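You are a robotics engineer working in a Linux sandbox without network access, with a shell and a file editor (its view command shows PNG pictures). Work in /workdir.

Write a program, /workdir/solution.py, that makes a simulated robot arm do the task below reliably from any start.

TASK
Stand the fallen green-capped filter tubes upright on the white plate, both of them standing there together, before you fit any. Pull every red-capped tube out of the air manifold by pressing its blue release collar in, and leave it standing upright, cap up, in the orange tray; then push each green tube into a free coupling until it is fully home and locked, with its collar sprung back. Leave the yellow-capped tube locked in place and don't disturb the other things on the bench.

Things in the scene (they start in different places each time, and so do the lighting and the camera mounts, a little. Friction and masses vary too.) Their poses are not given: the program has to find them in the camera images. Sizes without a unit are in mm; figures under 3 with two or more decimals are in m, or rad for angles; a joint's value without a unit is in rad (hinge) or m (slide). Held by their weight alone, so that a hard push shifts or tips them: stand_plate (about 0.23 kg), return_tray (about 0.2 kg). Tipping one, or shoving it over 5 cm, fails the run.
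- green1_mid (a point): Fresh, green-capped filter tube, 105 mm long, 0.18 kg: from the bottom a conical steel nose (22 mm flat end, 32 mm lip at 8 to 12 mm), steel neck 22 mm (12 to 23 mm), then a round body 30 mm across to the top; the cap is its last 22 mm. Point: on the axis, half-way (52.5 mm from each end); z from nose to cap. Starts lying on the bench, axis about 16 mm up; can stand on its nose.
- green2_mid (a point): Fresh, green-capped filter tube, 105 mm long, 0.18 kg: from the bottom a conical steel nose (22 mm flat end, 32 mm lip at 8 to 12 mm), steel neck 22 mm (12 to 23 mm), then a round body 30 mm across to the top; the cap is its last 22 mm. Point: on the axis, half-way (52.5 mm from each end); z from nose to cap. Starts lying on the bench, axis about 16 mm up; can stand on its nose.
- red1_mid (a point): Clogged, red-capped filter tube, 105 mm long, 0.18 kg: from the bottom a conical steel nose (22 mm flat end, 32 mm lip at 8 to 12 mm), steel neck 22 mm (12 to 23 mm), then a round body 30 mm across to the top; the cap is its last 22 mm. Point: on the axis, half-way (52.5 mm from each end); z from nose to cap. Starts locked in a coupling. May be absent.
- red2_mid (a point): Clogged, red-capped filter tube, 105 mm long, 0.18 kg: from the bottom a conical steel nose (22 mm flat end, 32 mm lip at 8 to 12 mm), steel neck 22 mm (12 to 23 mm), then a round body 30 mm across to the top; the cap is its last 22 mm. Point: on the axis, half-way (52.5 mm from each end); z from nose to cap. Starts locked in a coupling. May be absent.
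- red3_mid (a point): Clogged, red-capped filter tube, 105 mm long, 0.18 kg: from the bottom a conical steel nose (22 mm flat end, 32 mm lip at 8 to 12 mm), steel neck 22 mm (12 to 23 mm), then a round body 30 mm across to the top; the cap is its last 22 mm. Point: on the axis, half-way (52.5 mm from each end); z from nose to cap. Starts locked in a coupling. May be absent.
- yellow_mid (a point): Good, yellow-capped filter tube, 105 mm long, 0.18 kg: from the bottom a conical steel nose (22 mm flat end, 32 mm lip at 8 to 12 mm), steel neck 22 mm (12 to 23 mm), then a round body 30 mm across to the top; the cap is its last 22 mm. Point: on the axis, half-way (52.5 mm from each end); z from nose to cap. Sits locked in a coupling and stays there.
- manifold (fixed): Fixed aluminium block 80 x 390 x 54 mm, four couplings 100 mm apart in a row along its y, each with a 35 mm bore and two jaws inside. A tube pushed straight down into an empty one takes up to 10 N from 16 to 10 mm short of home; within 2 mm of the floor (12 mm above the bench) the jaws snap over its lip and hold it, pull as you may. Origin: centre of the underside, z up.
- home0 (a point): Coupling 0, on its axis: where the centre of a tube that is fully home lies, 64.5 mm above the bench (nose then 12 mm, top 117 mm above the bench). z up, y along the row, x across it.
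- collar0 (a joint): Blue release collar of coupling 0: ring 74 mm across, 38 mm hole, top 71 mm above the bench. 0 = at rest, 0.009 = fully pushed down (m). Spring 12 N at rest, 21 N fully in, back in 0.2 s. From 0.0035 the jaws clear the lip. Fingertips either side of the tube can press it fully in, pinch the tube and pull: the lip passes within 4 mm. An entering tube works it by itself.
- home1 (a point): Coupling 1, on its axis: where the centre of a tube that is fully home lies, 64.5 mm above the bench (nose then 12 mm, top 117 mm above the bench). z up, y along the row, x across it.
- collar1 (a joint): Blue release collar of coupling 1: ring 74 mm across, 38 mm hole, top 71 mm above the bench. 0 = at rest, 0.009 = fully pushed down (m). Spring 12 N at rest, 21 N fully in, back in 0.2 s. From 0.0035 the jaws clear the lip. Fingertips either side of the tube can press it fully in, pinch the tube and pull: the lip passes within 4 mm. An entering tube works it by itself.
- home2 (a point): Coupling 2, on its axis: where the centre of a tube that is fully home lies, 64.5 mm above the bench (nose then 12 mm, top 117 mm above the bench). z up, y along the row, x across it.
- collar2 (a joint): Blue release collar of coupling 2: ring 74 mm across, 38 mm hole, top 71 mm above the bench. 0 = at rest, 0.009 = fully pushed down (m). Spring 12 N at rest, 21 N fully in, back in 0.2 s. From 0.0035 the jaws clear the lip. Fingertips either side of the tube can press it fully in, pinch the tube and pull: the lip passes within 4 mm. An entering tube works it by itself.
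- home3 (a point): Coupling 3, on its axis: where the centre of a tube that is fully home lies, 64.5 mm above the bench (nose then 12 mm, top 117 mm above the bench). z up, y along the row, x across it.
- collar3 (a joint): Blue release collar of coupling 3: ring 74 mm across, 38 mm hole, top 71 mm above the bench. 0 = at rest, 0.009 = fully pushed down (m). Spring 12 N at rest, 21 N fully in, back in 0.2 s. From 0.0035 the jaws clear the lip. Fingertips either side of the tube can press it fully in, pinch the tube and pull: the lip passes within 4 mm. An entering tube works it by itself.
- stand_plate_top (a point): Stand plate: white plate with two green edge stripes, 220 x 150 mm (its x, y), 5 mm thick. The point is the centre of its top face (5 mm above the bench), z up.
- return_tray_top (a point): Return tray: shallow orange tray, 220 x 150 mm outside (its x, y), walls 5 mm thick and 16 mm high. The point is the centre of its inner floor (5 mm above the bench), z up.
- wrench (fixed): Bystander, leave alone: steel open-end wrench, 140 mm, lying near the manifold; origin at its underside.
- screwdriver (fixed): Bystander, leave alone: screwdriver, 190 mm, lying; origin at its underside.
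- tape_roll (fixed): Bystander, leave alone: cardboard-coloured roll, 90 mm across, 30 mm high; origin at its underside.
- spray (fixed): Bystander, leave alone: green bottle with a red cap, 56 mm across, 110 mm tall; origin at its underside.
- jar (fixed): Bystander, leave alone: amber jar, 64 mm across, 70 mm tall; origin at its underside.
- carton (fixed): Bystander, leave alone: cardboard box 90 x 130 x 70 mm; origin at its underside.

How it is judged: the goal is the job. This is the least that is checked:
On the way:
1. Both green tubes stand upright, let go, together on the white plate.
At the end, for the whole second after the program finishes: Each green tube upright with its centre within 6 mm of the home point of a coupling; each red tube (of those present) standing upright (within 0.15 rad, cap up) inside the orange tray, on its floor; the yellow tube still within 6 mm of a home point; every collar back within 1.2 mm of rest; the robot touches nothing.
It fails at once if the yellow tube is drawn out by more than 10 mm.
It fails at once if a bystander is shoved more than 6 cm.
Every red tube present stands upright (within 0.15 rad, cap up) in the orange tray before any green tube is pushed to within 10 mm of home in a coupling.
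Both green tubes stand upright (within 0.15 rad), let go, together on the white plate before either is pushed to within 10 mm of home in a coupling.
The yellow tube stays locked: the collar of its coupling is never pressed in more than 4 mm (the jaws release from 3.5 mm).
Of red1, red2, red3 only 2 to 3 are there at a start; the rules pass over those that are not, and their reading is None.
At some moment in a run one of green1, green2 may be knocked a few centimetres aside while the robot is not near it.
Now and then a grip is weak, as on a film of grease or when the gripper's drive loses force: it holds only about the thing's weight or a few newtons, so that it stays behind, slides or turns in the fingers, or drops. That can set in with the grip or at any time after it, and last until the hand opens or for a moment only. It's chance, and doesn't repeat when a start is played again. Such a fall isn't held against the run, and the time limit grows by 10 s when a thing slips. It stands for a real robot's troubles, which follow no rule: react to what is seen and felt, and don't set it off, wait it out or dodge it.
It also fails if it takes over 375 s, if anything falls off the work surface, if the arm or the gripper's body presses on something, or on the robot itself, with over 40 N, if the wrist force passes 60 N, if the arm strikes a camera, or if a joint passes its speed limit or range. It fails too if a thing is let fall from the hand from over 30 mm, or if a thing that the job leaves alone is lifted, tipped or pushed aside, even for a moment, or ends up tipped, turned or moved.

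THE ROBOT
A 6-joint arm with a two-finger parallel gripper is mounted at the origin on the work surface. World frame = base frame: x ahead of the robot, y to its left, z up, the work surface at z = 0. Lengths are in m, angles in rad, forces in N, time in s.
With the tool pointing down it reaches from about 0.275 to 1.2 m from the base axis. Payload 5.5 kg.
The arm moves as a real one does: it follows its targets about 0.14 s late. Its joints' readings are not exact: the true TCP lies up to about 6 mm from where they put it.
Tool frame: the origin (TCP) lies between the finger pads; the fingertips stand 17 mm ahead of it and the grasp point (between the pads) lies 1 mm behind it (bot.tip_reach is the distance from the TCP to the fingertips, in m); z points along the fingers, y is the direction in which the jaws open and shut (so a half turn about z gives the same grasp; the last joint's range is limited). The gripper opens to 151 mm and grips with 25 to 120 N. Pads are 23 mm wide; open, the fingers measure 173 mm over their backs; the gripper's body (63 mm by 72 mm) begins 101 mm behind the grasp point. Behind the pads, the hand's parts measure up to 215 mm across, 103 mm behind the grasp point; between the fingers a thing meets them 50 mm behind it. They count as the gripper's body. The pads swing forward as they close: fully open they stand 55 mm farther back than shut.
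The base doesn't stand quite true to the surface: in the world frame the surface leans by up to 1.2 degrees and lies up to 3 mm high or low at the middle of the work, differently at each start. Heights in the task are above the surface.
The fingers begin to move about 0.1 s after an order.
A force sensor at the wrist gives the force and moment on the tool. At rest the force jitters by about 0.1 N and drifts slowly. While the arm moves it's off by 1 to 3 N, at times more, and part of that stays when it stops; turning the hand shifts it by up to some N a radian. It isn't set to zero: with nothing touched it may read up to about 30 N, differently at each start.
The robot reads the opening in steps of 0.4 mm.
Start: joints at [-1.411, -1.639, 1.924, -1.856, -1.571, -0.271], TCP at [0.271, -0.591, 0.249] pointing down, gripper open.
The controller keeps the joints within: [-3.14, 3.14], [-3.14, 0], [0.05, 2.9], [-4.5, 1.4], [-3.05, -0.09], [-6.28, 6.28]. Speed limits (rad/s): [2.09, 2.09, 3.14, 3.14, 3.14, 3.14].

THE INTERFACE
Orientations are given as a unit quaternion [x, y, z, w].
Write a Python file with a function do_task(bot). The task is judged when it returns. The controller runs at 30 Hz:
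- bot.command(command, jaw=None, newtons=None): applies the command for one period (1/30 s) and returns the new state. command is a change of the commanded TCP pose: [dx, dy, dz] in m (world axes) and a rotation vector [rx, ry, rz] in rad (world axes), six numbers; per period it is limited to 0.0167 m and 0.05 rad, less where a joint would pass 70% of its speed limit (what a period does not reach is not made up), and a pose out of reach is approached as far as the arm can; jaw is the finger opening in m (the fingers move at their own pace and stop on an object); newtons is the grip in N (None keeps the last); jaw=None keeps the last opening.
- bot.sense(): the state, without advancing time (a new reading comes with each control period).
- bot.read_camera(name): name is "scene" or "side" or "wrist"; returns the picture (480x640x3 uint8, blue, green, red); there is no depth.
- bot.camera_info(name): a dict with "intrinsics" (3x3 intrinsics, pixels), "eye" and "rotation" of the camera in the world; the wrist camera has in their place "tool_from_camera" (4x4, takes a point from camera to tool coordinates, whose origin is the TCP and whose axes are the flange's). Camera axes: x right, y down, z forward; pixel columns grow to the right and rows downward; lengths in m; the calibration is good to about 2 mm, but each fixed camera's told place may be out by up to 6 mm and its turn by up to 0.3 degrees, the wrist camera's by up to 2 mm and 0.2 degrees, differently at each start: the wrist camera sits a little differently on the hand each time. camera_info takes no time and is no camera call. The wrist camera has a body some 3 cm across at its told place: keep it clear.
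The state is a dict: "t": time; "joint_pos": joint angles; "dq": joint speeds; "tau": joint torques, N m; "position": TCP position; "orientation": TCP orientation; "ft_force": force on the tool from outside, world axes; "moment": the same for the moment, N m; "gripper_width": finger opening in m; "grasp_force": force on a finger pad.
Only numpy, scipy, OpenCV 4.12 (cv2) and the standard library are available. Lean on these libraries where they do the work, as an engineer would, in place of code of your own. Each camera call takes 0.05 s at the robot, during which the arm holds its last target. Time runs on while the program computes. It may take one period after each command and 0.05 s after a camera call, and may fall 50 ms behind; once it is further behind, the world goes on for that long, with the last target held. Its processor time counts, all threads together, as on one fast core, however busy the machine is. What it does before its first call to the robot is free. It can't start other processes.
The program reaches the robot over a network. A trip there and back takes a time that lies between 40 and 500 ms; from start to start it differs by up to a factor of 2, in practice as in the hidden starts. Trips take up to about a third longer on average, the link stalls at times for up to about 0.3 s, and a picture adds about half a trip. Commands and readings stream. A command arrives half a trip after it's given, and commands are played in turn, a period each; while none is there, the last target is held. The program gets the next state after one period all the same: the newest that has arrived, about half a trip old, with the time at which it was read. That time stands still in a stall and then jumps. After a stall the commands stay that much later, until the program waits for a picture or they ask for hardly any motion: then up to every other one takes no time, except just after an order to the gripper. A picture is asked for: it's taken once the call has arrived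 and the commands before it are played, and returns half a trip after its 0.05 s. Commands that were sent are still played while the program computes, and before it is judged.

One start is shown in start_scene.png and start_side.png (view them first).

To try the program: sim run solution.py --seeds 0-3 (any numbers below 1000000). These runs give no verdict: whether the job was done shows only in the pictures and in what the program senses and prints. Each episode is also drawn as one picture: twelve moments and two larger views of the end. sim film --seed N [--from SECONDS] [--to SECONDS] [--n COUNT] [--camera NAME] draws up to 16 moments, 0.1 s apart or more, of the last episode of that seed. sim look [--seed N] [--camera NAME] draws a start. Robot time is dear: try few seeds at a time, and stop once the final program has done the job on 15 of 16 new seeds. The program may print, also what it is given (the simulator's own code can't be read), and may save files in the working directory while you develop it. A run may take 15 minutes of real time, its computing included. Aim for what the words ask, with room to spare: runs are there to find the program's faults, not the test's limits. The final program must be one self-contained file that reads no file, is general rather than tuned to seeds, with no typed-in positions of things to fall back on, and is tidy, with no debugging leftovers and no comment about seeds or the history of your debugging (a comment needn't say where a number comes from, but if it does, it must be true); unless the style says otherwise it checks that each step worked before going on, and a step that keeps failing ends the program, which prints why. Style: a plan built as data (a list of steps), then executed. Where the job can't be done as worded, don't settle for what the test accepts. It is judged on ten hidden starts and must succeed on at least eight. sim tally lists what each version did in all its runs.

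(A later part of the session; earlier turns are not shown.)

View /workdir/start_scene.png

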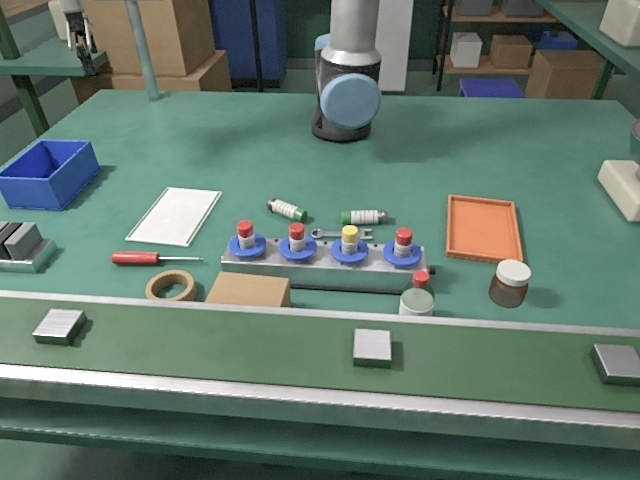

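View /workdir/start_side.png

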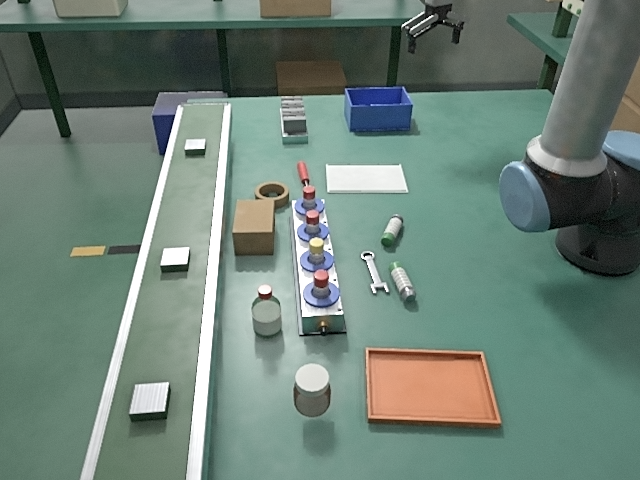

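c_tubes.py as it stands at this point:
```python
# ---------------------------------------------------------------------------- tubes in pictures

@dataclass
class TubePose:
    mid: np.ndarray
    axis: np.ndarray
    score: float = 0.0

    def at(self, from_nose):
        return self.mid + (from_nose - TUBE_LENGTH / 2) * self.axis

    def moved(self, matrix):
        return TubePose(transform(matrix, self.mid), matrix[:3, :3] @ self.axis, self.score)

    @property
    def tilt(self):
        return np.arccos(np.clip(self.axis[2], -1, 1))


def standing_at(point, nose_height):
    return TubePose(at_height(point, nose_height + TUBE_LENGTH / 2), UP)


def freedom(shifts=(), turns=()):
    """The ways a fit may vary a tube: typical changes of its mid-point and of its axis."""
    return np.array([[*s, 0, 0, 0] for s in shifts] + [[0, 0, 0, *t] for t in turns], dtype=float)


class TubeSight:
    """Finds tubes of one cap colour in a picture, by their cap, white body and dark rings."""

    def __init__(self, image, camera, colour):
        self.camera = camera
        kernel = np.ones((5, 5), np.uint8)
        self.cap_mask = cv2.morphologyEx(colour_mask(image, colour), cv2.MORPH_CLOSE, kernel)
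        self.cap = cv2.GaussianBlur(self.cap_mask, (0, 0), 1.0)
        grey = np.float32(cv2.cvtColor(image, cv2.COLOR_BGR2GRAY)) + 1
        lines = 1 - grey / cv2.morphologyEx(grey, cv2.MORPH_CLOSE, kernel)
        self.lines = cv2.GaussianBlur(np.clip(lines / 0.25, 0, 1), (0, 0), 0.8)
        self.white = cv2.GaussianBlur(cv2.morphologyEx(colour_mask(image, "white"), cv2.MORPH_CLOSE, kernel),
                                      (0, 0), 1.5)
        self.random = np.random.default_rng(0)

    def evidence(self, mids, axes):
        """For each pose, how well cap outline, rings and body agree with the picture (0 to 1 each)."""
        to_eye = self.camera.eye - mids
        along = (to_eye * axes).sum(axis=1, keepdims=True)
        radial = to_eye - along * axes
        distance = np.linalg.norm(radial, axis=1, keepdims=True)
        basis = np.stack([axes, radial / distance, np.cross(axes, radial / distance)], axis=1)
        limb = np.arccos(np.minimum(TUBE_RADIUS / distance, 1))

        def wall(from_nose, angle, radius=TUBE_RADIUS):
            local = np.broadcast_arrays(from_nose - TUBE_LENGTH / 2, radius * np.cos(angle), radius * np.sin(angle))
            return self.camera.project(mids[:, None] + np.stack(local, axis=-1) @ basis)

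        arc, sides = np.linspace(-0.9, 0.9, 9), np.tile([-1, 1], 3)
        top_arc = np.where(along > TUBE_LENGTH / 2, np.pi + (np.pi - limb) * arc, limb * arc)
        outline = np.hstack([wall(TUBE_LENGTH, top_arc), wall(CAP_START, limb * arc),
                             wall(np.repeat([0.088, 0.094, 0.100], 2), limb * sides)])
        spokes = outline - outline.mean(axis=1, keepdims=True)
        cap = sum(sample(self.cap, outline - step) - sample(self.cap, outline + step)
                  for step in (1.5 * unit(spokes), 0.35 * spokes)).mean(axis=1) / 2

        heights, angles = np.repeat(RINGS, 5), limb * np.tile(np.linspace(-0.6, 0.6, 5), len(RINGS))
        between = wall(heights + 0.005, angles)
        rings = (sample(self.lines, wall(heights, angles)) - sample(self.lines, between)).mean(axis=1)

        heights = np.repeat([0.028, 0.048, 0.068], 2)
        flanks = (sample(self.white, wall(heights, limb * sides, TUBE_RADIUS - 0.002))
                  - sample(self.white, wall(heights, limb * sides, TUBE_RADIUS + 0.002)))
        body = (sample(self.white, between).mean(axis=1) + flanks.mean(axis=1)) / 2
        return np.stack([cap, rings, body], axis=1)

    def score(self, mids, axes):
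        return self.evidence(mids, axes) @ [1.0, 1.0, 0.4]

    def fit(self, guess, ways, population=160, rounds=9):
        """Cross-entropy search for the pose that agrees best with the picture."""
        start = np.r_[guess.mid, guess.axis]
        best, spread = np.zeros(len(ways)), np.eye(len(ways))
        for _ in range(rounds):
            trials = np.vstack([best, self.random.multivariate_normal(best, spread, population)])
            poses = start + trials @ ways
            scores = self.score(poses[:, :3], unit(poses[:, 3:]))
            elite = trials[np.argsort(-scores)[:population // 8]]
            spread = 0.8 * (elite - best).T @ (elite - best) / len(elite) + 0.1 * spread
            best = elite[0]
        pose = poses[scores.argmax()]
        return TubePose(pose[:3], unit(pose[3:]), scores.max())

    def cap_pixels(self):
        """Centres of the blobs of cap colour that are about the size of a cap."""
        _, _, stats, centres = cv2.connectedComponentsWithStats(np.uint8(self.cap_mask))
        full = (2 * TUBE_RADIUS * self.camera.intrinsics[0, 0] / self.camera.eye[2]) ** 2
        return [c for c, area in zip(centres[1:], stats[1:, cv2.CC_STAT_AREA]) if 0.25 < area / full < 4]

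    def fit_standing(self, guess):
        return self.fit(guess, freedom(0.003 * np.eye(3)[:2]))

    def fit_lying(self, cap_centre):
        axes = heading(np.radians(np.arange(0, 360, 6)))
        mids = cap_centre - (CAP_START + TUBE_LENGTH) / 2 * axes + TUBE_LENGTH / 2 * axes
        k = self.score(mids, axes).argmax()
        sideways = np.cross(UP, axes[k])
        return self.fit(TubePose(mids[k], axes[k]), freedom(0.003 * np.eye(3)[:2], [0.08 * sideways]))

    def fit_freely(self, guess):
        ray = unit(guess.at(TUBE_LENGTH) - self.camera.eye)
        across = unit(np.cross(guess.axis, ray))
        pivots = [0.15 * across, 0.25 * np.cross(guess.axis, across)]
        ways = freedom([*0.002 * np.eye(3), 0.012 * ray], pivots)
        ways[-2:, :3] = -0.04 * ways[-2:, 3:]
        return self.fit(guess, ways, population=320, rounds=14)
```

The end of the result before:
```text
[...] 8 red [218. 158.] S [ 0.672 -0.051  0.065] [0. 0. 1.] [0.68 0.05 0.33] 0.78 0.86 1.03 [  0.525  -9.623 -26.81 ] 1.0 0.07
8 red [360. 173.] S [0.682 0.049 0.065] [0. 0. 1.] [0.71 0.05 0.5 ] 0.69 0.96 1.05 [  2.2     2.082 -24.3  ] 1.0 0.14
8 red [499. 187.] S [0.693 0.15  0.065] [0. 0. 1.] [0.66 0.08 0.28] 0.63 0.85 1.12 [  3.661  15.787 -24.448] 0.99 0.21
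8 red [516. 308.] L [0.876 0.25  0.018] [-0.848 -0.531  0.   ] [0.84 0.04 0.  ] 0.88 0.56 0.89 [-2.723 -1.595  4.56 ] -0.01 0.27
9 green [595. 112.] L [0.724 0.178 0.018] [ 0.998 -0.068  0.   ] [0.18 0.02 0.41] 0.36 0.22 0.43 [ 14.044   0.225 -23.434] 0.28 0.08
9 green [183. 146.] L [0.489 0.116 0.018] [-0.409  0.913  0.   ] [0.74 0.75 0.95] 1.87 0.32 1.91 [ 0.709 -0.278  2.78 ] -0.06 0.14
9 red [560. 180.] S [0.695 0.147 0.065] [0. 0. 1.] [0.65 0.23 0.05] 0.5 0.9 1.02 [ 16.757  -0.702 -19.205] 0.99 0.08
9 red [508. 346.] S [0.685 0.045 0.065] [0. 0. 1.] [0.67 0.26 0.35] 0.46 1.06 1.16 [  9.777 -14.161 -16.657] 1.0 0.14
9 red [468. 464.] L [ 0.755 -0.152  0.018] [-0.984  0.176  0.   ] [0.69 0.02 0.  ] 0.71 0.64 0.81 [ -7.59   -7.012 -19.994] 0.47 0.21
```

```bash
cd /workdir; cat > ov.py <<'E'
def overlay(im,cam,p,scale=5,half=70):
    c=cam.project(p.mid);x0,y0=int(c[0])-half,int(c[1])-half
    M=np.float32([[scale,0,-x0*scale],[0,scale,-y0*scale]]);out=cv2.warpAffine(im,M,(2*half*scale,2*half*scale),flags=cv2.INTER_CUBIC)
    u=unit(np.cross(p.axis,[.3,.5,.1]));v=np.cross(p.axis,u);a=np.linspace(0,6.283,40)
    for s,r in [(0,.011),(.01,.016),(.023,.015),(.083,.015),(.105,.015)]+[(s,.015) for s in RINGS]:
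        n=np.outer(np.cos(a),u)+np.outer(np.sin(a),v);P=p.at(s)+r*n
        for q,vis in zip(cam.project(P),((cam.eye-P)*n).sum(1)>0):
            if vis or s==.105: cv2.circle(out,tuple(np.int32((q-[x0,y0])*scale)),1,(255,0,255),-1)
    return out
E
cat > t3.py <<'E'
    ims=[]
    for i,col,px,k in ([(9,'green',(189,241),'L'),(5,'red',(540,280),'S'),(8,'red',(192,130),'S')] if key==170 else [(9,'green',(183,146),'L'),(6,'red',(60,238),'S'),(8,'red',(360,173),'S')]):
        cam=V[i].camera(cal);ts=TubeSight(V[i].image,cam,col)
        b=ts.fit_lying(cam.point_at_height(px,.018)) if k=='L' else ts.fit_standing(standing_at(cam.point_at_height(px,.109),.014))
        ims.append(overlay(V[i].image,cam,b,4,75))
    cv2.imwrite(f'm{key}.png',np.hstack(ims))
cv2.imwrite('m.png',np.vstack([cv2.imread(f'm{k}.png') for k in (170,821)]))
E
head -n -1 t1.py | cat a_head.py b_vision.py c_tubes.py ov.py - t3.py > t.py; python3 t.py >/dev/null
```

View /workdir/m.png

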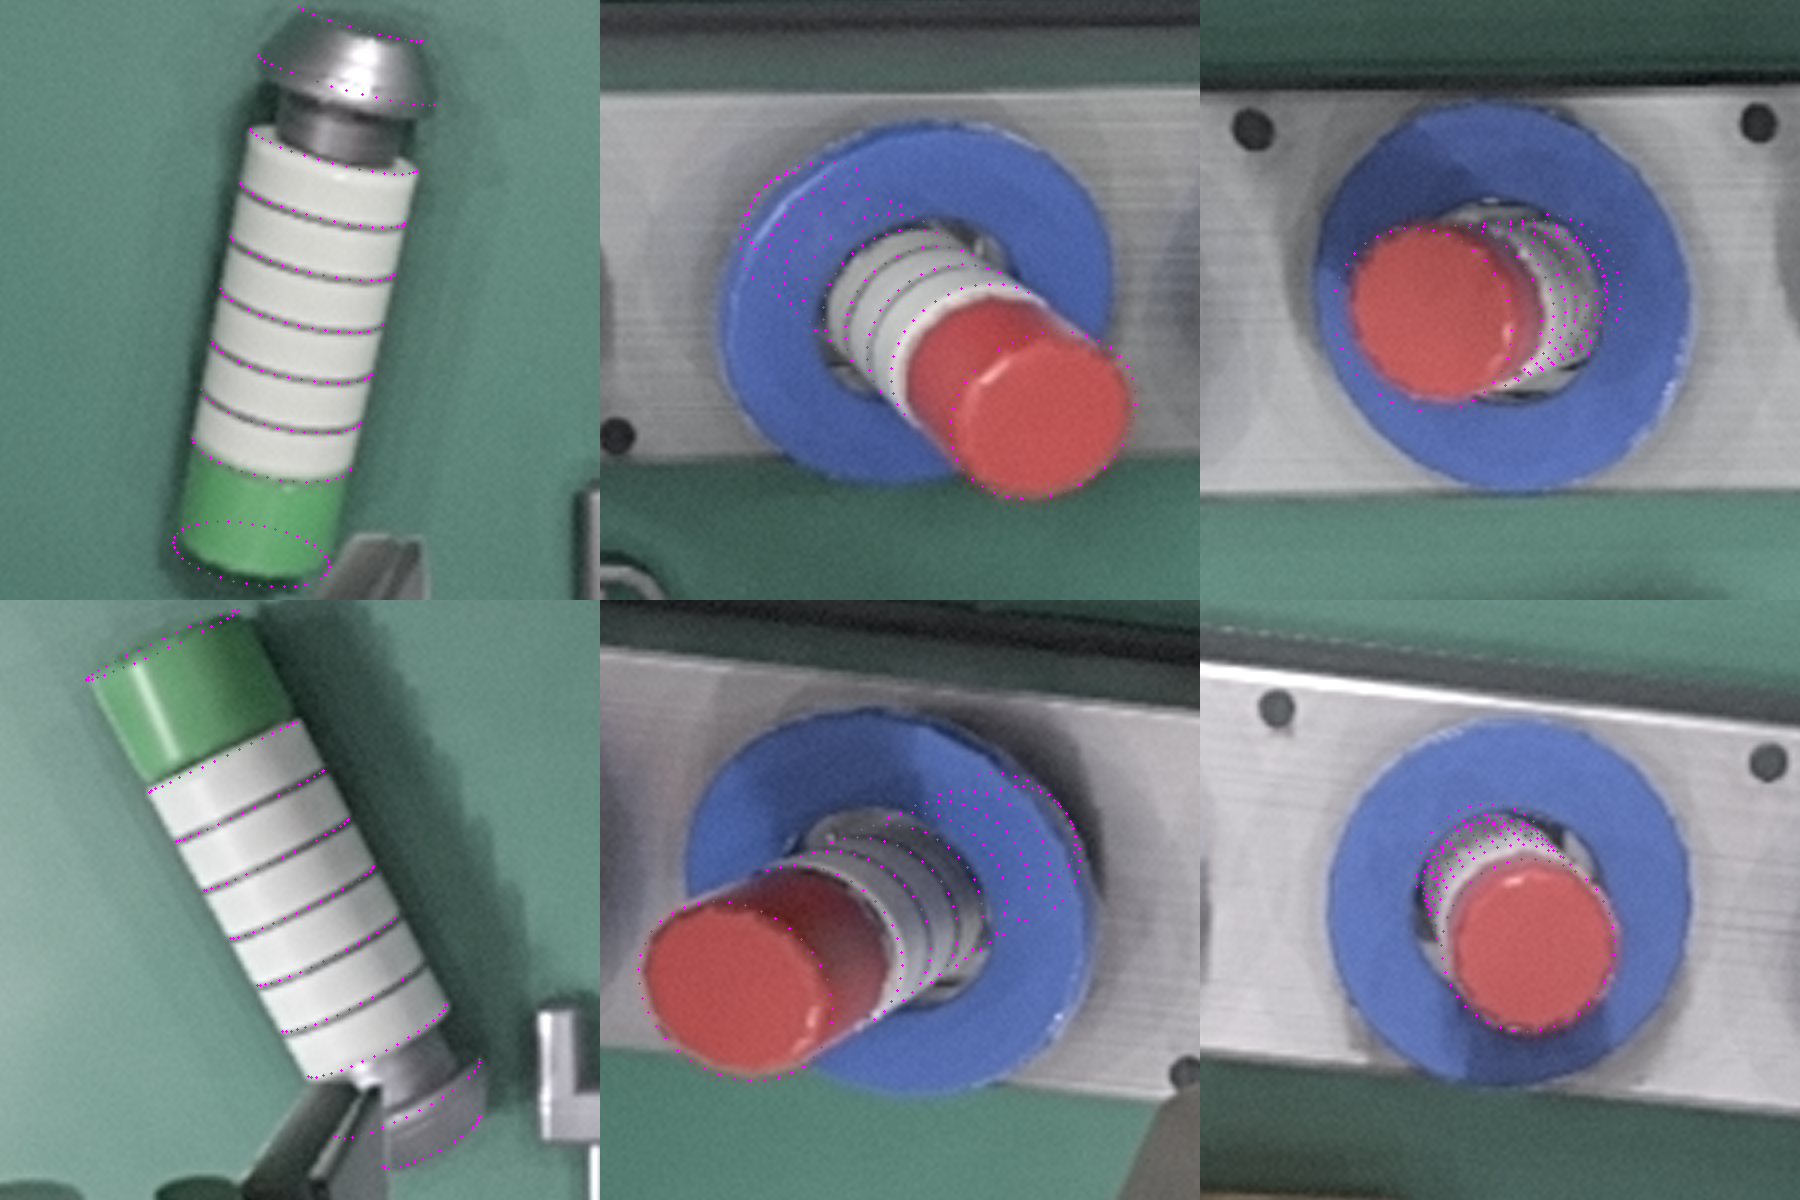

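```bash
cd /workdir; python3 - <<'E'
s=open('c_tubes.py').read()
s=s.replace("""        outline = np.hstack([wall(TUBE_LENGTH, top_arc), wall(CAP_START, limb * arc),
                             wall(np.repeat([0.088, 0.094, 0.100], 2), limb * sides)])
""","""        inset = 0.0006  # the cap's edges are rounded, and its colour fades towards them
        outline = np.hstack([wall(TUBE_LENGTH - inset, top_arc, TUBE_RADIUS - 1.5 * inset),
                             wall(CAP_START + inset, limb * arc),
                             wall(np.repeat([0.088, 0.094, 0.100], 2), limb * sides, TUBE_RADIUS - inset)])
""")
open('c_tubes.py','w').write(s)
E
cat > d_arm.py <<'E'
# ---------------------------------------------------------------------------- arm

class Arm:
    """Streams hand poses to the robot, and reads its senses, in the bench frame."""

    def __init__(self, bot):
        self.bot = bot
        self.state = bot.sense()
        self.sent = self.reported()
        self.pose = pose_of(self.sent)
        self.wrist_info = bot.camera_info("wrist")
        self.calibration = Calibration(np.eye(4), np.array(self.wrist_info["tool_from_camera"]))

    def reported(self):
        return frame(Rotation.from_quat(self.state["orientation"]), self.state["position"])

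    def recalibrate(self, calibration):
        self.calibration, yaw = calibration, self.pose[5]
        self.pose = pose_of(np.linalg.inv(calibration.bench) @ self.sent)
        self.pose[5] = yaw + wrap(self.pose[5] - yaw)

    @property
    def position(self):
        return transform(np.linalg.inv(self.calibration.bench), np.array(self.state["position"]))

    @property
    def opening(self):
        return self.state["gripper_width"]

    @property
    def force(self):
        return self.state["ft_force"] @ self.calibration.bench[:3, :3]

    def send(self, pose, jaw=None, newtons=None):
        target = self.calibration.bench @ hand_frame(pose)
        turn = Rotation.from_matrix(target[:3, :3] @ self.sent[:3, :3].T).as_rotvec()
        self.state = self.bot.command(np.r_[target[:3, 3] - self.sent[:3, 3], turn], jaw=jaw, newtons=newtons)
        self.pose, self.sent = np.array(pose), target

    def hold(self, periods):
        for _ in range(periods):
            self.send(self.pose)

    def move(self, goal, speed=0.35, jaw=None):
        """A straight move with smooth ends, slow enough for every joint. Does not wait for the arm."""
        start, change = self.pose, goal - self.pose
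        wrists = np.array([transform(hand_frame(start + u * change), -WRIST_SETBACK * UP)[:2]
                           for u in np.linspace(0, 1, 9)])
        sweep = 8 * np.max(np.linalg.norm(np.diff(wrists, axis=0), axis=1) / np.linalg.norm(wrists[1:], axis=1))
        cruise = max(np.linalg.norm(change[:3]) / speed, np.linalg.norm(change[3:]) / 1.35,
                     np.linalg.norm(change[3:5]) / 0.8, sweep / 0.9)
        ramp = np.hanning(int(np.clip(cruise / PERIOD, 4, 12)) + 2)
        rates = np.convolve(np.ones(int(cruise / PERIOD) + 1), ramp[1:-1])
        for u in np.cumsum(rates) / rates.sum():
            self.send(start + u * change, jaw)

    def settle(self):
        """Wait until the readings show the free-moving arm at rest on its target."""
        for _ in range(75):
            self.hold(1)
            if (np.linalg.norm(self.position - self.pose[:3]) < 0.0003
                    and np.abs(self.state["dq"]).max() < 0.01):
                return
        self.sent = self.reported()
        goal = self.pose
        self.recalibrate(self.calibration)
        self.move(goal)
        self.hold(30)

    def mean_force(self, periods=4):
        readings = []
        for _ in range(periods):
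            self.hold(1)
            readings.append(self.force)
        return np.mean(readings, axis=0)

    def fixed_view(self, name):
        info = self.bot.camera_info(name)
        pose = frame(Rotation.from_quat(info["rotation"]), info["eye"])
        return View(self.bot.read_camera(name), np.array(info["intrinsics"]), pose, on_wrist=False)

    def wrist_view(self):
        self.settle()
        image = self.bot.read_camera("wrist")
        self.state = self.bot.sense()
        return View(image, np.array(self.wrist_info["intrinsics"]), self.reported(), on_wrist=True)


E
cat > rec.py <<'E'

import pickle as _pk, time as _tm
np.set_printoptions(precision=4,suppress=True,linewidth=200)
class _Rec:
    def __init__(s,bot): s.b=bot; s.log=[]; s.pics=[]; s.tip_reach=bot.tip_reach; s.p=np.array(bot.sense()['position']); s.jaw=None
    def command(s,c,jaw=None,newtons=None):
        st=s.b.command(c,jaw=jaw,newtons=newtons); s.p=s.p+c[:3]
        if jaw is not None: s.jaw=jaw
        s.log.append(np.r_[st['t'],s.p,st['position'],st['ft_force'],st['gripper_width'],st['grasp_force'],s.jaw or 0,st['moment'],st['joint_pos']]); return st
    def sense(s): return s.b.sense()
    def camera_info(s,n): return s.b.camera_info(n)
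    def read_camera(s,n):
        im=s.b.read_camera(n); s.pics.append((n,im,s.b.sense(),s.b.camera_info(n))); return im
_do=do_task
def do_task(bot):
    r=_Rec(bot); key='%04d'%(int(abs(bot.sense()['ft_force'][0])*1e4)%10000); print('KEY',key)
    try: _do(r)
    finally: _pk.dump((np.array(r.log),r.pics,globals().get('DBG')),open(f'/workdir/d/r{key}.pkl','wb'))
E
cat > x1.py <<'E'
def do_task(bot):
    arm=Arm(bot);cal=arm.calibration
    V=[arm.fixed_view(n) for n in('scene','side')]
    pl={n:match_shape(s,V,cal,[0.6,0],[0.35,0.6],0.005,np.radians(np.arange(0,180,5))) for n,s in SHAPES.items()}
    S=[]
    def sight(n,pose):
        arm.move(pose);v=arm.wrist_view()
        S.append((n,v,match_shape(SHAPES[n],[v],cal,pl[n][:2],[.03,.03],.002,pl[n][2]+np.radians(np.arange(-7,7.1,1)))))
    a,b=sorted(('plate','tray'),key=lambda n:pl[n][1])
    sight(a,hand_pose(at_height(pl[a],.27)-[.05,0,0],0))
    yaw=pl['manifold'][2]-np.pi/2
    for k in (np.pi,np.pi/2,0): sight('manifold',hand_pose(at_height(pl['manifold'],.21),yaw+k))
    sight(b,hand_pose(at_height(pl[b],.27)-[.05,0,0],0))
    t=time.process_time()
    cal,pl=adjust_layout(S,cal.mount);print(pl,'\n',cal.bench,'\n',cal.mount-arm.calibration.mount,time.process_time()-t,arm.state['t']);arm.recalibrate(cal)
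    M=flat_frame(pl['manifold']);v=S[3][1];cam=v.camera(cal);red=colour_mask(v.image,'red')
    cs=[transform(M,np.array([x,0,0])) for x in COUPLING_OFFSETS]
    c=[c for c in cs if sample(red,cam.project(at_height(c,.117))[None,None])>0.5][0]
    yaw=pl['manifold'][2]-np.pi/2
    arm.move(hand_pose(at_height(c,.17)-.03*heading(yaw),yaw),jaw=.042);v=arm.wrist_view();cam=v.camera(cal)
    idx,px,out=find_edges(SHAPES['manifold'],pl['manifold'],v,cam,4)
    P=transform(M,SHAPES['manifold'].points[idx]);e=((cam.project(P)-px)*out).sum(1);print(len(idx),np.linalg.lstsq(np.c_[out,np.ones(len(idx))],e)[0])
    print(TubeSight(v.image,cam,'red').fit_standing(standing_at(c,.012)),c)
    arm.move(hand_pose(at_height(c,.15),yaw));arm.move(hand_pose(at_height(c,.071+.017+.004),yaw),.12);arm.settle();f0=arm.mean_force()
    def log(): print(round(arm.state['t'],2),round(arm.pose[2]*1000,2),(arm.position*1000).round(2),(arm.force-f0).round(1),round(arm.opening*1000,1),round(arm.state['grasp_force'],1))
    for i in range(400):
        arm.send(shifted(arm.pose,-UP*.0001))
        if i%3==0: log()
        if (arm.force-f0)[2]>26: break
    for i in range(12): arm.hold(1);log()
    arm.move(shifted(arm.pose,UP*.001));print('close');arm.send(arm.pose,.0,50)
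    for i in range(20): arm.hold(2);log()
    for i in range(45):
        arm.send(shifted(arm.pose,UP*.0002));
        if i%2: log()
        if (arm.force-f0)[2]<-20: return
    arm.move(shifted(arm.pose,UP*.07),.08);arm.wrist_view();log()
    arm.move(shifted(arm.pose,-UP*.035),.08);arm.settle();f0=arm.mean_force()
    for i in range(400):
        arm.send(shifted(arm.pose,-UP*.0002))
        if i%3==0: log()
        if (arm.force-f0)[2]>20: break
    for i in range(15): arm.hold(1);log()
    for i in range(80):
        arm.send(shifted(arm.pose,UP*.0001));
        if i%2: log()
        if (arm.force-f0)[2]<-12: break
import time
E
cat a_head.py b_vision.py c_tubes.py d_arm.py x1.py rec.py > dev.py; sim run dev.py --seeds 3
```

```text
seed 3: stopped at 39.24 s: the force at the wrist passed 60 N (39.24 s, 0.59 s of it while the program computed)
  peaks (forces smoothed over 0.04 s; joint_speed as a share of its limit): {'wrist_N': 60.23, 'joint_speed': 0.43}
  printed:
    KEY 8348
    {'manifold': array([ 0.6533, -0.0187,  1.5827]), 'plate': array([0.4802, 0.3655, 0.1009]), 'tray': array([ 0.5024, -0.3614,  2.9697])} 
     [[ 1.      0.     -0.0033  0.    ]
     [ 0.      1.      0.001  -0.    ]
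     [ 0.0033 -0.001   1.     -0.0002]
     [ 0.      0.      0.      1.    ]] 
     [[-0.0002  0.     -0.0001  0.0005]
     [-0.     -0.0005  0.0009 -0.0011]
     [-0.001  -0.0001 -0.      0.0002]
     [ 0.      0.      0.      0.    ]] 0.12362782500000002 14.5083
    73 [-0.8425  0.1874  0.8653]
    TubePose(mid=array([ 0.6538, -0.0696,  0.0645]), axis=array([0., 0., 1.]), score=np.float64(1.005358075350523)) [ 0.6539 -0.0687  0.    ]
    19.02 91.9 [653.87 -68.66  92.  ] [ 0.2 -0.2  0.1] 42.1 0.0
    19.1 91.6 [653.88 -68.65  92.  ] [ 0.1 -0.1 -0. ] 42.1 0.0
    19.23 91.3 [653.88 -68.66  92.  ] [-0.1 -0.1 -0.1] 42.1 0.0
    19.32 91.0 [653.89 -68.66  91.98] [ 0.1 -0.2  0.1] 42.1 0.0
    19.43 90.7 [653.89 -68.65  91.77] [-0.2 -0.2  0.2] 42.1 0.0
    19.51 90.4 [653.88 -68.66  91.55] [ 0.2 -0.4 -0.1] 42.1 0.0
    19.62 90.1 [653.88 -68.66  91.23] [-0.  -0.1  0.1] 42.1 0.0
    19.72 89.8 [653.88 -68.66  90.92] [ 0.2 -0.   0. ] 42.1 0.0
    19.82 89.5 [653.88 -68.66  90.6 ] [ 0.2 -0.4 -0. ] 42.1 0.0
    19.93 89.2 [653.88 -68.66  90.3 ] [-0.1 -0.1  0.2] 42.1 0.0
    20.02 88.9 [653.88 -68.66  90.  ] [-0.1  0.1  0.2] 42.1 0.0
    20.12 88.6 [653.88 -68.66  89.7 ] [-0.  -0.1 -0.2] 42.1 0.0
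    20.22 88.3 [653.88 -68.66  89.42] [-0.1  0.  -0.1] 42.1 0.0
    20.31 88.0 [653.88 -68.66  89.15] [-0.4 -0.1  0. ] 42.1 0.0
    20.43 87.7 [653.88 -68.66  88.8 ] [-0.2 -0.1 -0.1] 42.1 0.0
    20.52 87.4 [653.88 -68.65  88.52] [-0.2 -0.1  0.1] 42.1 0.0
    20.62 87.1 [653.88 -68.66  88.2 ] [-0.  -0.1 -0.3] 42.1 0.0
    20.72 86.8 [653.88 -68.66  87.93] [-0.4 -0.2  0. ] 42.1 0.0
    20.82 86.5 [653.88 -68.66  87.62] [-0.1 -0.1  0.2] 42.1 0.0
    20.92 86.2 [653.88 -68.66  87.33] [-0.   0.1  0.2] 42.1 0.0
    21.02 85.9 [653.88 -68.66  87.  ] [-0.2  0.1 -0.1] 42.1 0.0
    21.12 85.6 [653.88 -68.66  86.7 ] [0.1 0.  0. ] 42.1 0.0
    21.22 85.3 [653.88 -68.66  86.42] [ 0.1  0.  -0. ] 42.1 0.0
    21.32 85.0 [653.88 -68.66  86.12] [-0.  -0.  -0.2] 42.1 0.0
    21.42 84.7 [653.88 -68.66  85.83] [-0.  -0.   0.1] 42.1 0.0
    21.52 84.4 [653.88 -68.66  85.5 ] [ 0.1 -0.2 -0.1] 42.1 0.0
    21.62 84.1 [653.88 -68.66  85.22] [-0.1 -0.3 -0.1] 42.1 0.0
    21.71 83.8 [653.88 -68.65  84.95] [ 0.1 -0.   0.1] 42.1 0.0
    21.82 83.5 [653.94 -68.67  84.72] [-2.   0.6  4.8] 42.1 2.3
    21.93 83.2 [653.99 -68.68  84.61] [-5.4  1.4 10.8] 42.1 5.4
    22.02 82.9 [654.01 -68.69  84.46] [-6.2  1.7 11.5] 42.1 5.8
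    22.12 82.6 [654.01 -68.69  84.17] [-6.   1.4 11.8] 42.1 6.0
    22.21 82.3 [654.02 -68.69  83.94] [-6.2  1.5 12.1] 42.1 6.1
    22.32 82.0 [654.02 -68.69  83.6 ] [-6.5  1.9 12.6] 42.1 6.3
    22.41 81.7 [654.03 -68.69  83.36] [-6.7  1.8 12.9] 42.1 6.4
    22.51 81.4 [654.04 -68.69  83.07] [-6.9  1.9 13.2] 42.1 6.5
    22.62 81.1 [654.04 -68.69  82.74] [-6.7  2.  13.2] 42.1 6.7
    22.72 80.8 [654.05 -68.69  82.48] [-6.8  1.9 13.8] 42.1 6.8
    22.82 80.5 [654.06 -68.69  82.17] [-7.2  1.9 14. ] 42.1 7.0
    22.93 80.2 [654.07 -68.69  81.88] [-7.   2.  14.5] 42.1 7.1
    23.02 79.9 [654.07 -68.69  81.59] [-7.1  2.2 14.5] 42.1 7.3
    23.12 79.6 [654.08 -68.69  81.33] [-7.1  2.3 14.5] 42.1 7.4
    23.22 79.3 [654.08 -68.69  81.04] [-7.3  2.2 15.1] 42.1 7.5
    23.32 79.0 [654.09 -68.69  80.75] [-7.2  2.3 15.4] 42.1 7.7
    23.4 78.7 [654.09 -68.69  80.51] [-7.4  2.2 15.5] 42.1 7.8
    23.52 78.4 [654.1  -68.69  80.18] [-7.6  2.3 15.7] 42.1 8.0
    23.62 78.1 [654.11 -68.69  79.87] [-7.7  2.6 16.1] 42.1 8.1
    23.72 77.8 [654.12 -68.69  79.61] [-8.1  2.6 16.3] 42.1 8.2
    23.82 77.5 [654.13 -68.69  79.29] [-8.1  2.7 16.8] 42.1 8.4
    23.92 77.2 [654.13 -68.69  79.03] [-8.2  2.9 17.1] 42.1 8.5
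    24.02 76.9 [654.14 -68.69  78.74] [-8.2  2.8 17.3] 42.1 8.7
    24.12 76.6 [654.14 -68.69  78.45] [-8.6  2.8 17.4] 42.1 8.8
    24.23 76.3 [654.15 -68.69  78.14] [-8.9  2.8 17.7] 42.1 9.0
    24.31 76.0 [654.15 -68.69  77.9 ] [-8.8  2.7 17.9] 42.1 9.1
    24.43 75.7 [654.16 -68.69  77.57] [-9.1  2.9 18.6] 42.1 9.2
    24.52 75.4 [654.17 -68.69  77.31] [-9.   3.  18.9] 42.1 9.4
    24.62 75.1 [654.17 -68.69  76.99] [-9.1  3.  19. ] 42.1 9.5
    24.72 74.8 [654.18 -68.69  76.73] [-9.   3.  19.2] 42.1 9.7
    24.82 74.5 [654.19 -68.69  76.44] [-9.4  3.2 19.6] 42.1 9.8
    24.92 74.2 [654.19 -68.69  76.15] [-9.4  3.1 19.8] 42.1 9.9
    25.02 73.9 [654.2  -68.69  75.86] [-9.7  3.5 20.1] 42.1 10.1
    25.12 73.6 [654.21 -68.69  75.55] [-9.8  3.5 20. ] 42.1 10.2
    25.22 73.3 [654.24 -68.71  75.38] [-12.6   4.2  26.4] 42.1 13.4
    25.25 73.3 [654.25 -68.71  75.36] [-13.8   4.7  28.7] 42.1 14.5
    25.28 73.3 [654.27 -68.72  75.34] [-15.3   4.9  30.8] 42.1 15.5
    25.32 73.3 [654.28 -68.73  75.31] [-16.8   5.5  33.8] 42.1 16.9
    25.35 73.3 [654.29 -68.74  75.29] [-17.6   5.5  35.1] 42.1 17.7
    25.38 73.3 [654.3  -68.74  75.27] [-18.7   5.9  37.3] 42.1 18.8
    25.41 73.3 [654.32 -68.74  75.25] [-19.7   6.2  39. ] 42.1 19.6
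    25.46 73.3 [654.33 -68.75  75.22] [-21.7   6.6  42.2] 42.1 21.2
    25.48 73.3 [654.34 -68.75  75.2 ] [-22.5   6.5  44. ] 42.1 22.1
    25.52 73.3 [654.35 -68.76  75.18] [-23.5   7.   45.9] 42.1 23.1
    25.55 73.3 [654.36 -68.76  75.17] [-24.3   7.3  47.1] 42.1 23.6
    25.58 73.3 [654.37 -68.77  75.17] [-24.7   7.4  47.4] 42.1 23.9
    25.62 73.3 [654.37 -68.77  75.16] [-24.9   7.4  48. ] 42.1 24.0
    close
    25.86 74.3 [654.38 -68.77  75.16] [-25.    7.4  48. ] 42.1 24.1
    25.92 74.3 [654.37 -68.77  75.17] [-24.9   7.5  47.8] 42.1 24.0
    25.98 74.3 [654.35 -68.76  75.23] [-22.4   6.6  42.3] 42.1 21.4
    26.06 74.3 [654.29 -68.72  75.35] [-15.8   4.7  30. ] 42.1 15.3
    26.12 74.3 [654.3  -68.72  75.41] [-12.6   6.6  36.3] 41.0 19.2
    26.19 74.3 [655.75 -68.88  76.57] [-5.6 10.2 41.3] 29.6 21.9
    26.26 74.3 [655.91 -68.89  76.87] [-9.1  7.8 39.9] 28.2 58.8
    26.32 74.3 [655.91 -68.89  76.86] [-9.   7.5 39.9] 28.2 58.8
    26.39 74.3 [655.91 -68.88  76.86] [-9.2  7.6 39.6] 28.2 58.8
    26.44 74.3 [655.9  -68.89  76.86] [-9.3  7.7 39.5] 28.2 58.8
    26.52 74.3 [655.91 -68.89  76.86] [-9.3  7.6 39.7] 28.2 58.8
    26.58 74.3 [655.91 -68.89  76.86] [-9.3  7.6 39.8] 28.2 58.8
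    26.65 74.3 [655.91 -68.89  76.86] [-9.4  7.4 39.6] 28.2 58.8
    26.72 74.3 [655.9  -68.89  76.86] [-9.1  7.7 39.7] 28.2 58.8
    26.79 74.3 [655.9  -68.89  76.86] [-9.3  7.4 39.7] 28.2 58.8
    26.86 74.3 [655.91 -68.89  76.87] [-9.3  7.6 39.6] 28.2 58.8
    26.92 74.3 [655.9  -68.89  76.86] [-9.1  7.5 39.7] 28.2 58.8
    26.99 74.3 [655.91 -68.89  76.86] [-9.   7.6 39.8] 28.2 58.8
    27.06 74.3 [655.91 -68.89  76.86] [-9.1  7.6 39.7] 28.2 58.8
    27.11 74.3 [655.91 -68.89  76.86] [-9.2  7.5 39.7] 28.2 58.8
    27.19 74.7 [655.91 -68.89  76.86] [-9.3  7.6 39.7] 28.2 58.8
    27.25 75.1 [655.9  -68.89  76.86] [-9.1  7.5 39.7] 28.2 58.8
    27.32 75.5 [655.91 -68.89  76.86] [-9.1  7.5 39.8] 28.2 58.8
    27.39 75.9 [655.91 -68.89  76.86] [-9.2  7.8 39.7] 28.2 58.8
    27.45 76.3 [655.9  -68.88  76.89] [-7.9  7.3 36.8] 28.2 58.3
    27.52 76.7 [655.86 -68.87  76.96] [-4.3  6.2 29.6] 28.2 58.0
    27.58 77.1 [655.8  -68.86  77.04] [-0.3  5.  22.3] 28.2 56.8
    27.65 77.5 [655.74 -68.84  77.16] [ 2.3  4.1 17.8] 28.2 55.8
    27.72 77.9 [655.72 -68.84  77.44] [ 2.6  3.9 17.9] 28.2 55.7
    27.78 78.3 [655.71 -68.83  77.79] [ 2.7  4.  17.2] 28.2 55.6
    27.85 78.7 [655.7  -68.84  78.16] [ 2.9  3.9 16.8] 28.2 55.5
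    27.92 79.1 [655.69 -68.84  78.55] [ 3.2  4.1 16.3] 28.2 55.3
    27.98 79.5 [655.68 -68.84  78.92] [ 3.4  3.7 15.8] 28.2 55.2
    28.05 79.9 [655.67 -68.84  79.31] [ 3.3  3.9 15.7] 28.2 55.1
    28.12 80.3 [655.66 -68.83  79.74] [ 3.6  3.5 15. ] 28.2 55.0
    28.18 80.7 [655.65 -68.84  80.07] [ 3.9  3.7 14.7] 28.2 54.9
    28.25 81.1 [655.64 -68.84  80.45] [ 3.9  3.3 14.4] 28.2 54.8
    28.31 81.5 [655.63 -68.84  80.79] [ 4.   3.8 14.2] 28.2 54.7
    28.38 81.9 [655.62 -68.84  81.17] [ 4.   3.5 14.1] 28.2 54.6
    28.46 82.3 [655.6  -68.84  81.65] [ 4.4  3.7 13.3] 28.2 54.5
    28.52 82.7 [655.6  -68.84  81.99] [ 4.5  3.7 13.1] 28.2 54.4
    28.59 83.1 [655.58 -68.84  82.41] [ 4.6  3.4 12.5] 28.2 54.3
    30.74 153.3 [653.72 -68.59 153.11] [ 0.1 -0.1 -2.4] 27.8 51.1
    32.11 118.1 [653.71 -68.59 118.13] [ 0.2 -0.2  0.2] 27.8 51.1
    32.22 117.5 [653.71 -68.59 118.12] [-0.  -0.1  0.1] 27.8 51.1
    32.31 116.9 [653.72 -68.59 118.12] [-0.  -0.1  0.2] 27.8 51.1
    32.42 116.3 [653.73 -68.59 118.06] [ 0.  -0.1  0.4] 27.8 51.1
    32.5 115.7 [653.73 -68.6  117.75] [-0.  -0.3 -0.1] 27.8 51.1
    32.62 115.1 [653.72 -68.59 117.11] [ 0.1 -0.4  0.1] 27.8 51.1
    32.72 114.5 [653.72 -68.59 116.51] [-0.1 -0.1  0.2] 27.8 51.1
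    32.82 113.9 [653.72 -68.59 115.92] [-0.1  0.1  0.3] 27.8 51.1
    32.92 113.3 [653.72 -68.59 115.32] [-0.1 -0.3  0.3] 27.8 51.1
    33.01 112.7 [653.74 -68.6  114.79] [-0.2 -0.2  0.3] 27.8 51.1
    33.1 112.1 [653.77 -68.6  114.26] [ 0.3 -0.2  0.4] 27.8 51.1
    33.22 111.5 [653.8  -68.61 113.58] [ 0.  -0.2  0.1] 27.8 51.1
    33.31 110.9 [653.81 -68.61 113.04] [ 0.3 -0.3  0.5] 27.8 51.1
    33.41 110.3 [653.82 -68.61 112.45] [ 0.7 -0.3  0.3] 27.8 51.1
    33.52 109.7 [653.84 -68.62 111.81] [ 0.6 -0.3  0.9] 27.8 51.2
    33.61 109.1 [653.85 -68.62 111.27] [ 0.8 -0.1  0.6] 27.8 51.2
    33.71 108.5 [653.85 -68.62 110.68] [0.7 0.4 0.6] 27.8 51.2
    33.81 107.9 [653.86 -68.63 110.08] [0.7 0.1 0.6] 27.8 51.2
    33.91 107.3 [653.86 -68.62 109.49] [0.7 0.1 0.2] 27.8 51.2
    34.01 106.7 [653.87 -68.62 108.89] [ 0.8 -0.2  0.6] 27.8 51.2
    34.11 106.1 [653.88 -68.63 108.3 ] [ 0.9 -0.2  0.7] 27.8 51.2
    34.22 105.5 [653.88 -68.63 107.65] [ 0.9 -0.1  0.7] 27.8 51.2
    34.32 104.9 [653.89 -68.63 107.05] [ 1.1 -0.1  0.5] 27.8 51.2
    34.41 104.3 [653.89 -68.63 106.51] [ 0.6 -0.2  0.6] 27.8 51.2
    34.51 103.7 [653.9  -68.63 105.91] [0.8 0.2 0.9] 27.8 51.2
    34.61 103.1 [653.9  -68.63 105.32] [ 1.1 -0.2  0.8] 27.8 51.2
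    34.7 102.5 [653.91 -68.63 104.77] [ 1.  -0.1  0.8] 27.8 51.2
    34.81 101.9 [653.91 -68.63 104.13] [1.  0.1 0.9] 27.8 51.2
    34.92 101.3 [653.92 -68.64 103.48] [ 1.3 -0.1  1.1] 27.8 51.2
    35.02 100.7 [653.92 -68.64 102.89] [1.  0.1 0.8] 27.8 51.2
    35.11 100.1 [653.93 -68.64 102.34] [ 1.2 -0.1  0.9] 27.8 51.2
    35.21 99.5 [653.94 -68.64 101.75] [ 1.  -0.4  0.6] 27.8 51.2
    35.31 98.9 [653.94 -68.64 101.15] [ 0.8 -0.1  1.2] 27.8 51.2
    35.42 98.3 [653.95 -68.64 100.51] [ 0.9 -0.1  1. ] 27.8 51.2
    35.5 97.7 [653.95 -68.64 100.01] [ 0.9 -0.2  1. ] 27.8 51.2
    35.61 97.1 [653.96 -68.64  99.36] [ 0.9 -0.1  1. ] 27.8 51.2
    35.7 96.5 [653.96 -68.65  98.82] [ 1.3 -0.2  1.1] 27.8 51.2
    35.82 95.9 [653.97 -68.65  98.13] [ 1.4 -0.2  1. ] 27.8 51.2
    35.9 95.3 [653.98 -68.65  97.63] [1.3 0.  1. ] 27.8 51.2
    36.01 94.7 [654.02 -68.67  97.03] [1.1 0.1 2.6] 27.8 51.4
    36.1 94.1 [654.1  -68.7   96.59] [0.4 0.5 4.7] 27.8 51.7
    36.21 93.5 [654.23 -68.73  96.12] [-0.5  0.7  8.2] 27.8 52.1
    36.32 92.9 [654.38 -68.76  95.69] [-1.2  1.4 11.5] 27.8 52.6
    36.42 92.3 [654.47 -68.77  95.22] [-1.5  1.4 12.2] 27.8 52.7
    36.51 91.7 [654.53 -68.78  94.72] [-1.3  1.5 12.5] 27.8 52.7
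    36.62 91.1 [654.58 -68.78  94.12] [-1.6  1.7 13. ] 27.8 52.8
    36.71 90.5 [654.63 -68.78  93.61] [-0.8  1.8 13.1] 27.8 52.8
    36.82 89.9 [654.67 -68.79  93.  ] [-0.8  1.8 13.6] 27.8 52.9
    36.92 89.3 [654.5  -68.72  92.19] [ 1.2 -0.   1.6] 27.8 51.8
    37.01 88.7 [654.21 -68.68  91.21] [ 1.5 -0.1  2.7] 27.8 51.8
    37.11 88.1 [654.14 -68.68  90.57] [1.4 0.  3.7] 27.8 51.7
    37.22 87.5 [654.15 -68.68  89.94] [0.9 0.5 3.9] 27.8 51.7
    37.31 86.9 [654.16 -68.68  89.4 ] [1.1 0.7 4.4] 27.8 51.7
    37.42 86.3 [654.17 -68.68  88.75] [1.  0.5 4.3] 27.8 51.7
    37.52 85.7 [654.17 -68.67  88.16] [1.2 0.5 4.3] 27.8 51.7
    37.62 85.1 [654.17 -68.67  87.56] [1.2 0.4 3.9] 27.8 51.7
    37.72 84.5 [654.18 -68.67  86.96] [1.  0.3 4.1] 27.8 51.7
    37.82 83.9 [654.19 -68.67  86.36] [1.1 0.5 3.9] 27.8 51.7
    37.9 83.3 [654.19 -68.67  85.86] [1.3 0.6 3.9] 27.8 51.7
    38.02 82.7 [654.19 -68.67  85.16] [1.4 0.3 4.1] 27.8 51.7
    38.11 82.1 [654.19 -68.66  84.61] [1.2 0.5 3.6] 27.8 51.7
    38.22 81.5 [654.25 -68.68  84.08] [-1.3  1.1  9.5] 27.8 55.3
    38.32 80.9 [654.31 -68.7   83.67] [-3.9  1.9 13.9] 27.8 58.1
    38.4 80.3 [654.33 -68.71  83.28] [-4.8  2.1 15.1] 27.8 59.1
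    38.51 79.7 [654.34 -68.71  82.69] [-4.8  1.9 16.1] 27.8 59.5
    38.59 79.1 [654.35 -68.71  82.21] [-5.   2.2 16.4] 27.8 59.7
    38.72 78.5 [654.37 -68.71  81.5 ] [-5.4  2.5 17.1] 27.8 60.1
    38.81 77.9 [654.38 -68.7   80.97] [-5.7  2.5 17.9] 27.8 60.4
    38.88 77.7 [654.48 -68.75  80.83] [-11.9   4.2  30.7] 27.8 60.7
    38.92 77.7 [654.55 -68.77  80.78] [-13.9   4.8  34.7] 27.8 61.6
    38.95 77.7 [654.61 -68.78  80.74] [-15.1   5.4  38.4] 27.8 62.0
    38.98 77.7 [654.69 -68.8   80.7 ] [-16.    5.9  41.3] 27.8 62.7
    39.0 77.7 [654.74 -68.81  80.69] [-17.4   5.9  43.4] 27.8 62.9
    39.04 77.7 [654.85 -68.83  80.64] [-18.    6.4  46.8] 27.8 63.4
    39.08 77.7 [654.95 -68.86  80.61] [-18.4   7.1  50. ] 27.8 63.8
    39.11 77.7 [655.05 -68.88  80.58] [-20.1   7.8  53.4] 27.8 64.2
seed 3 drawn, picture: /workdir/pics/film_4_3.png
1 run
```

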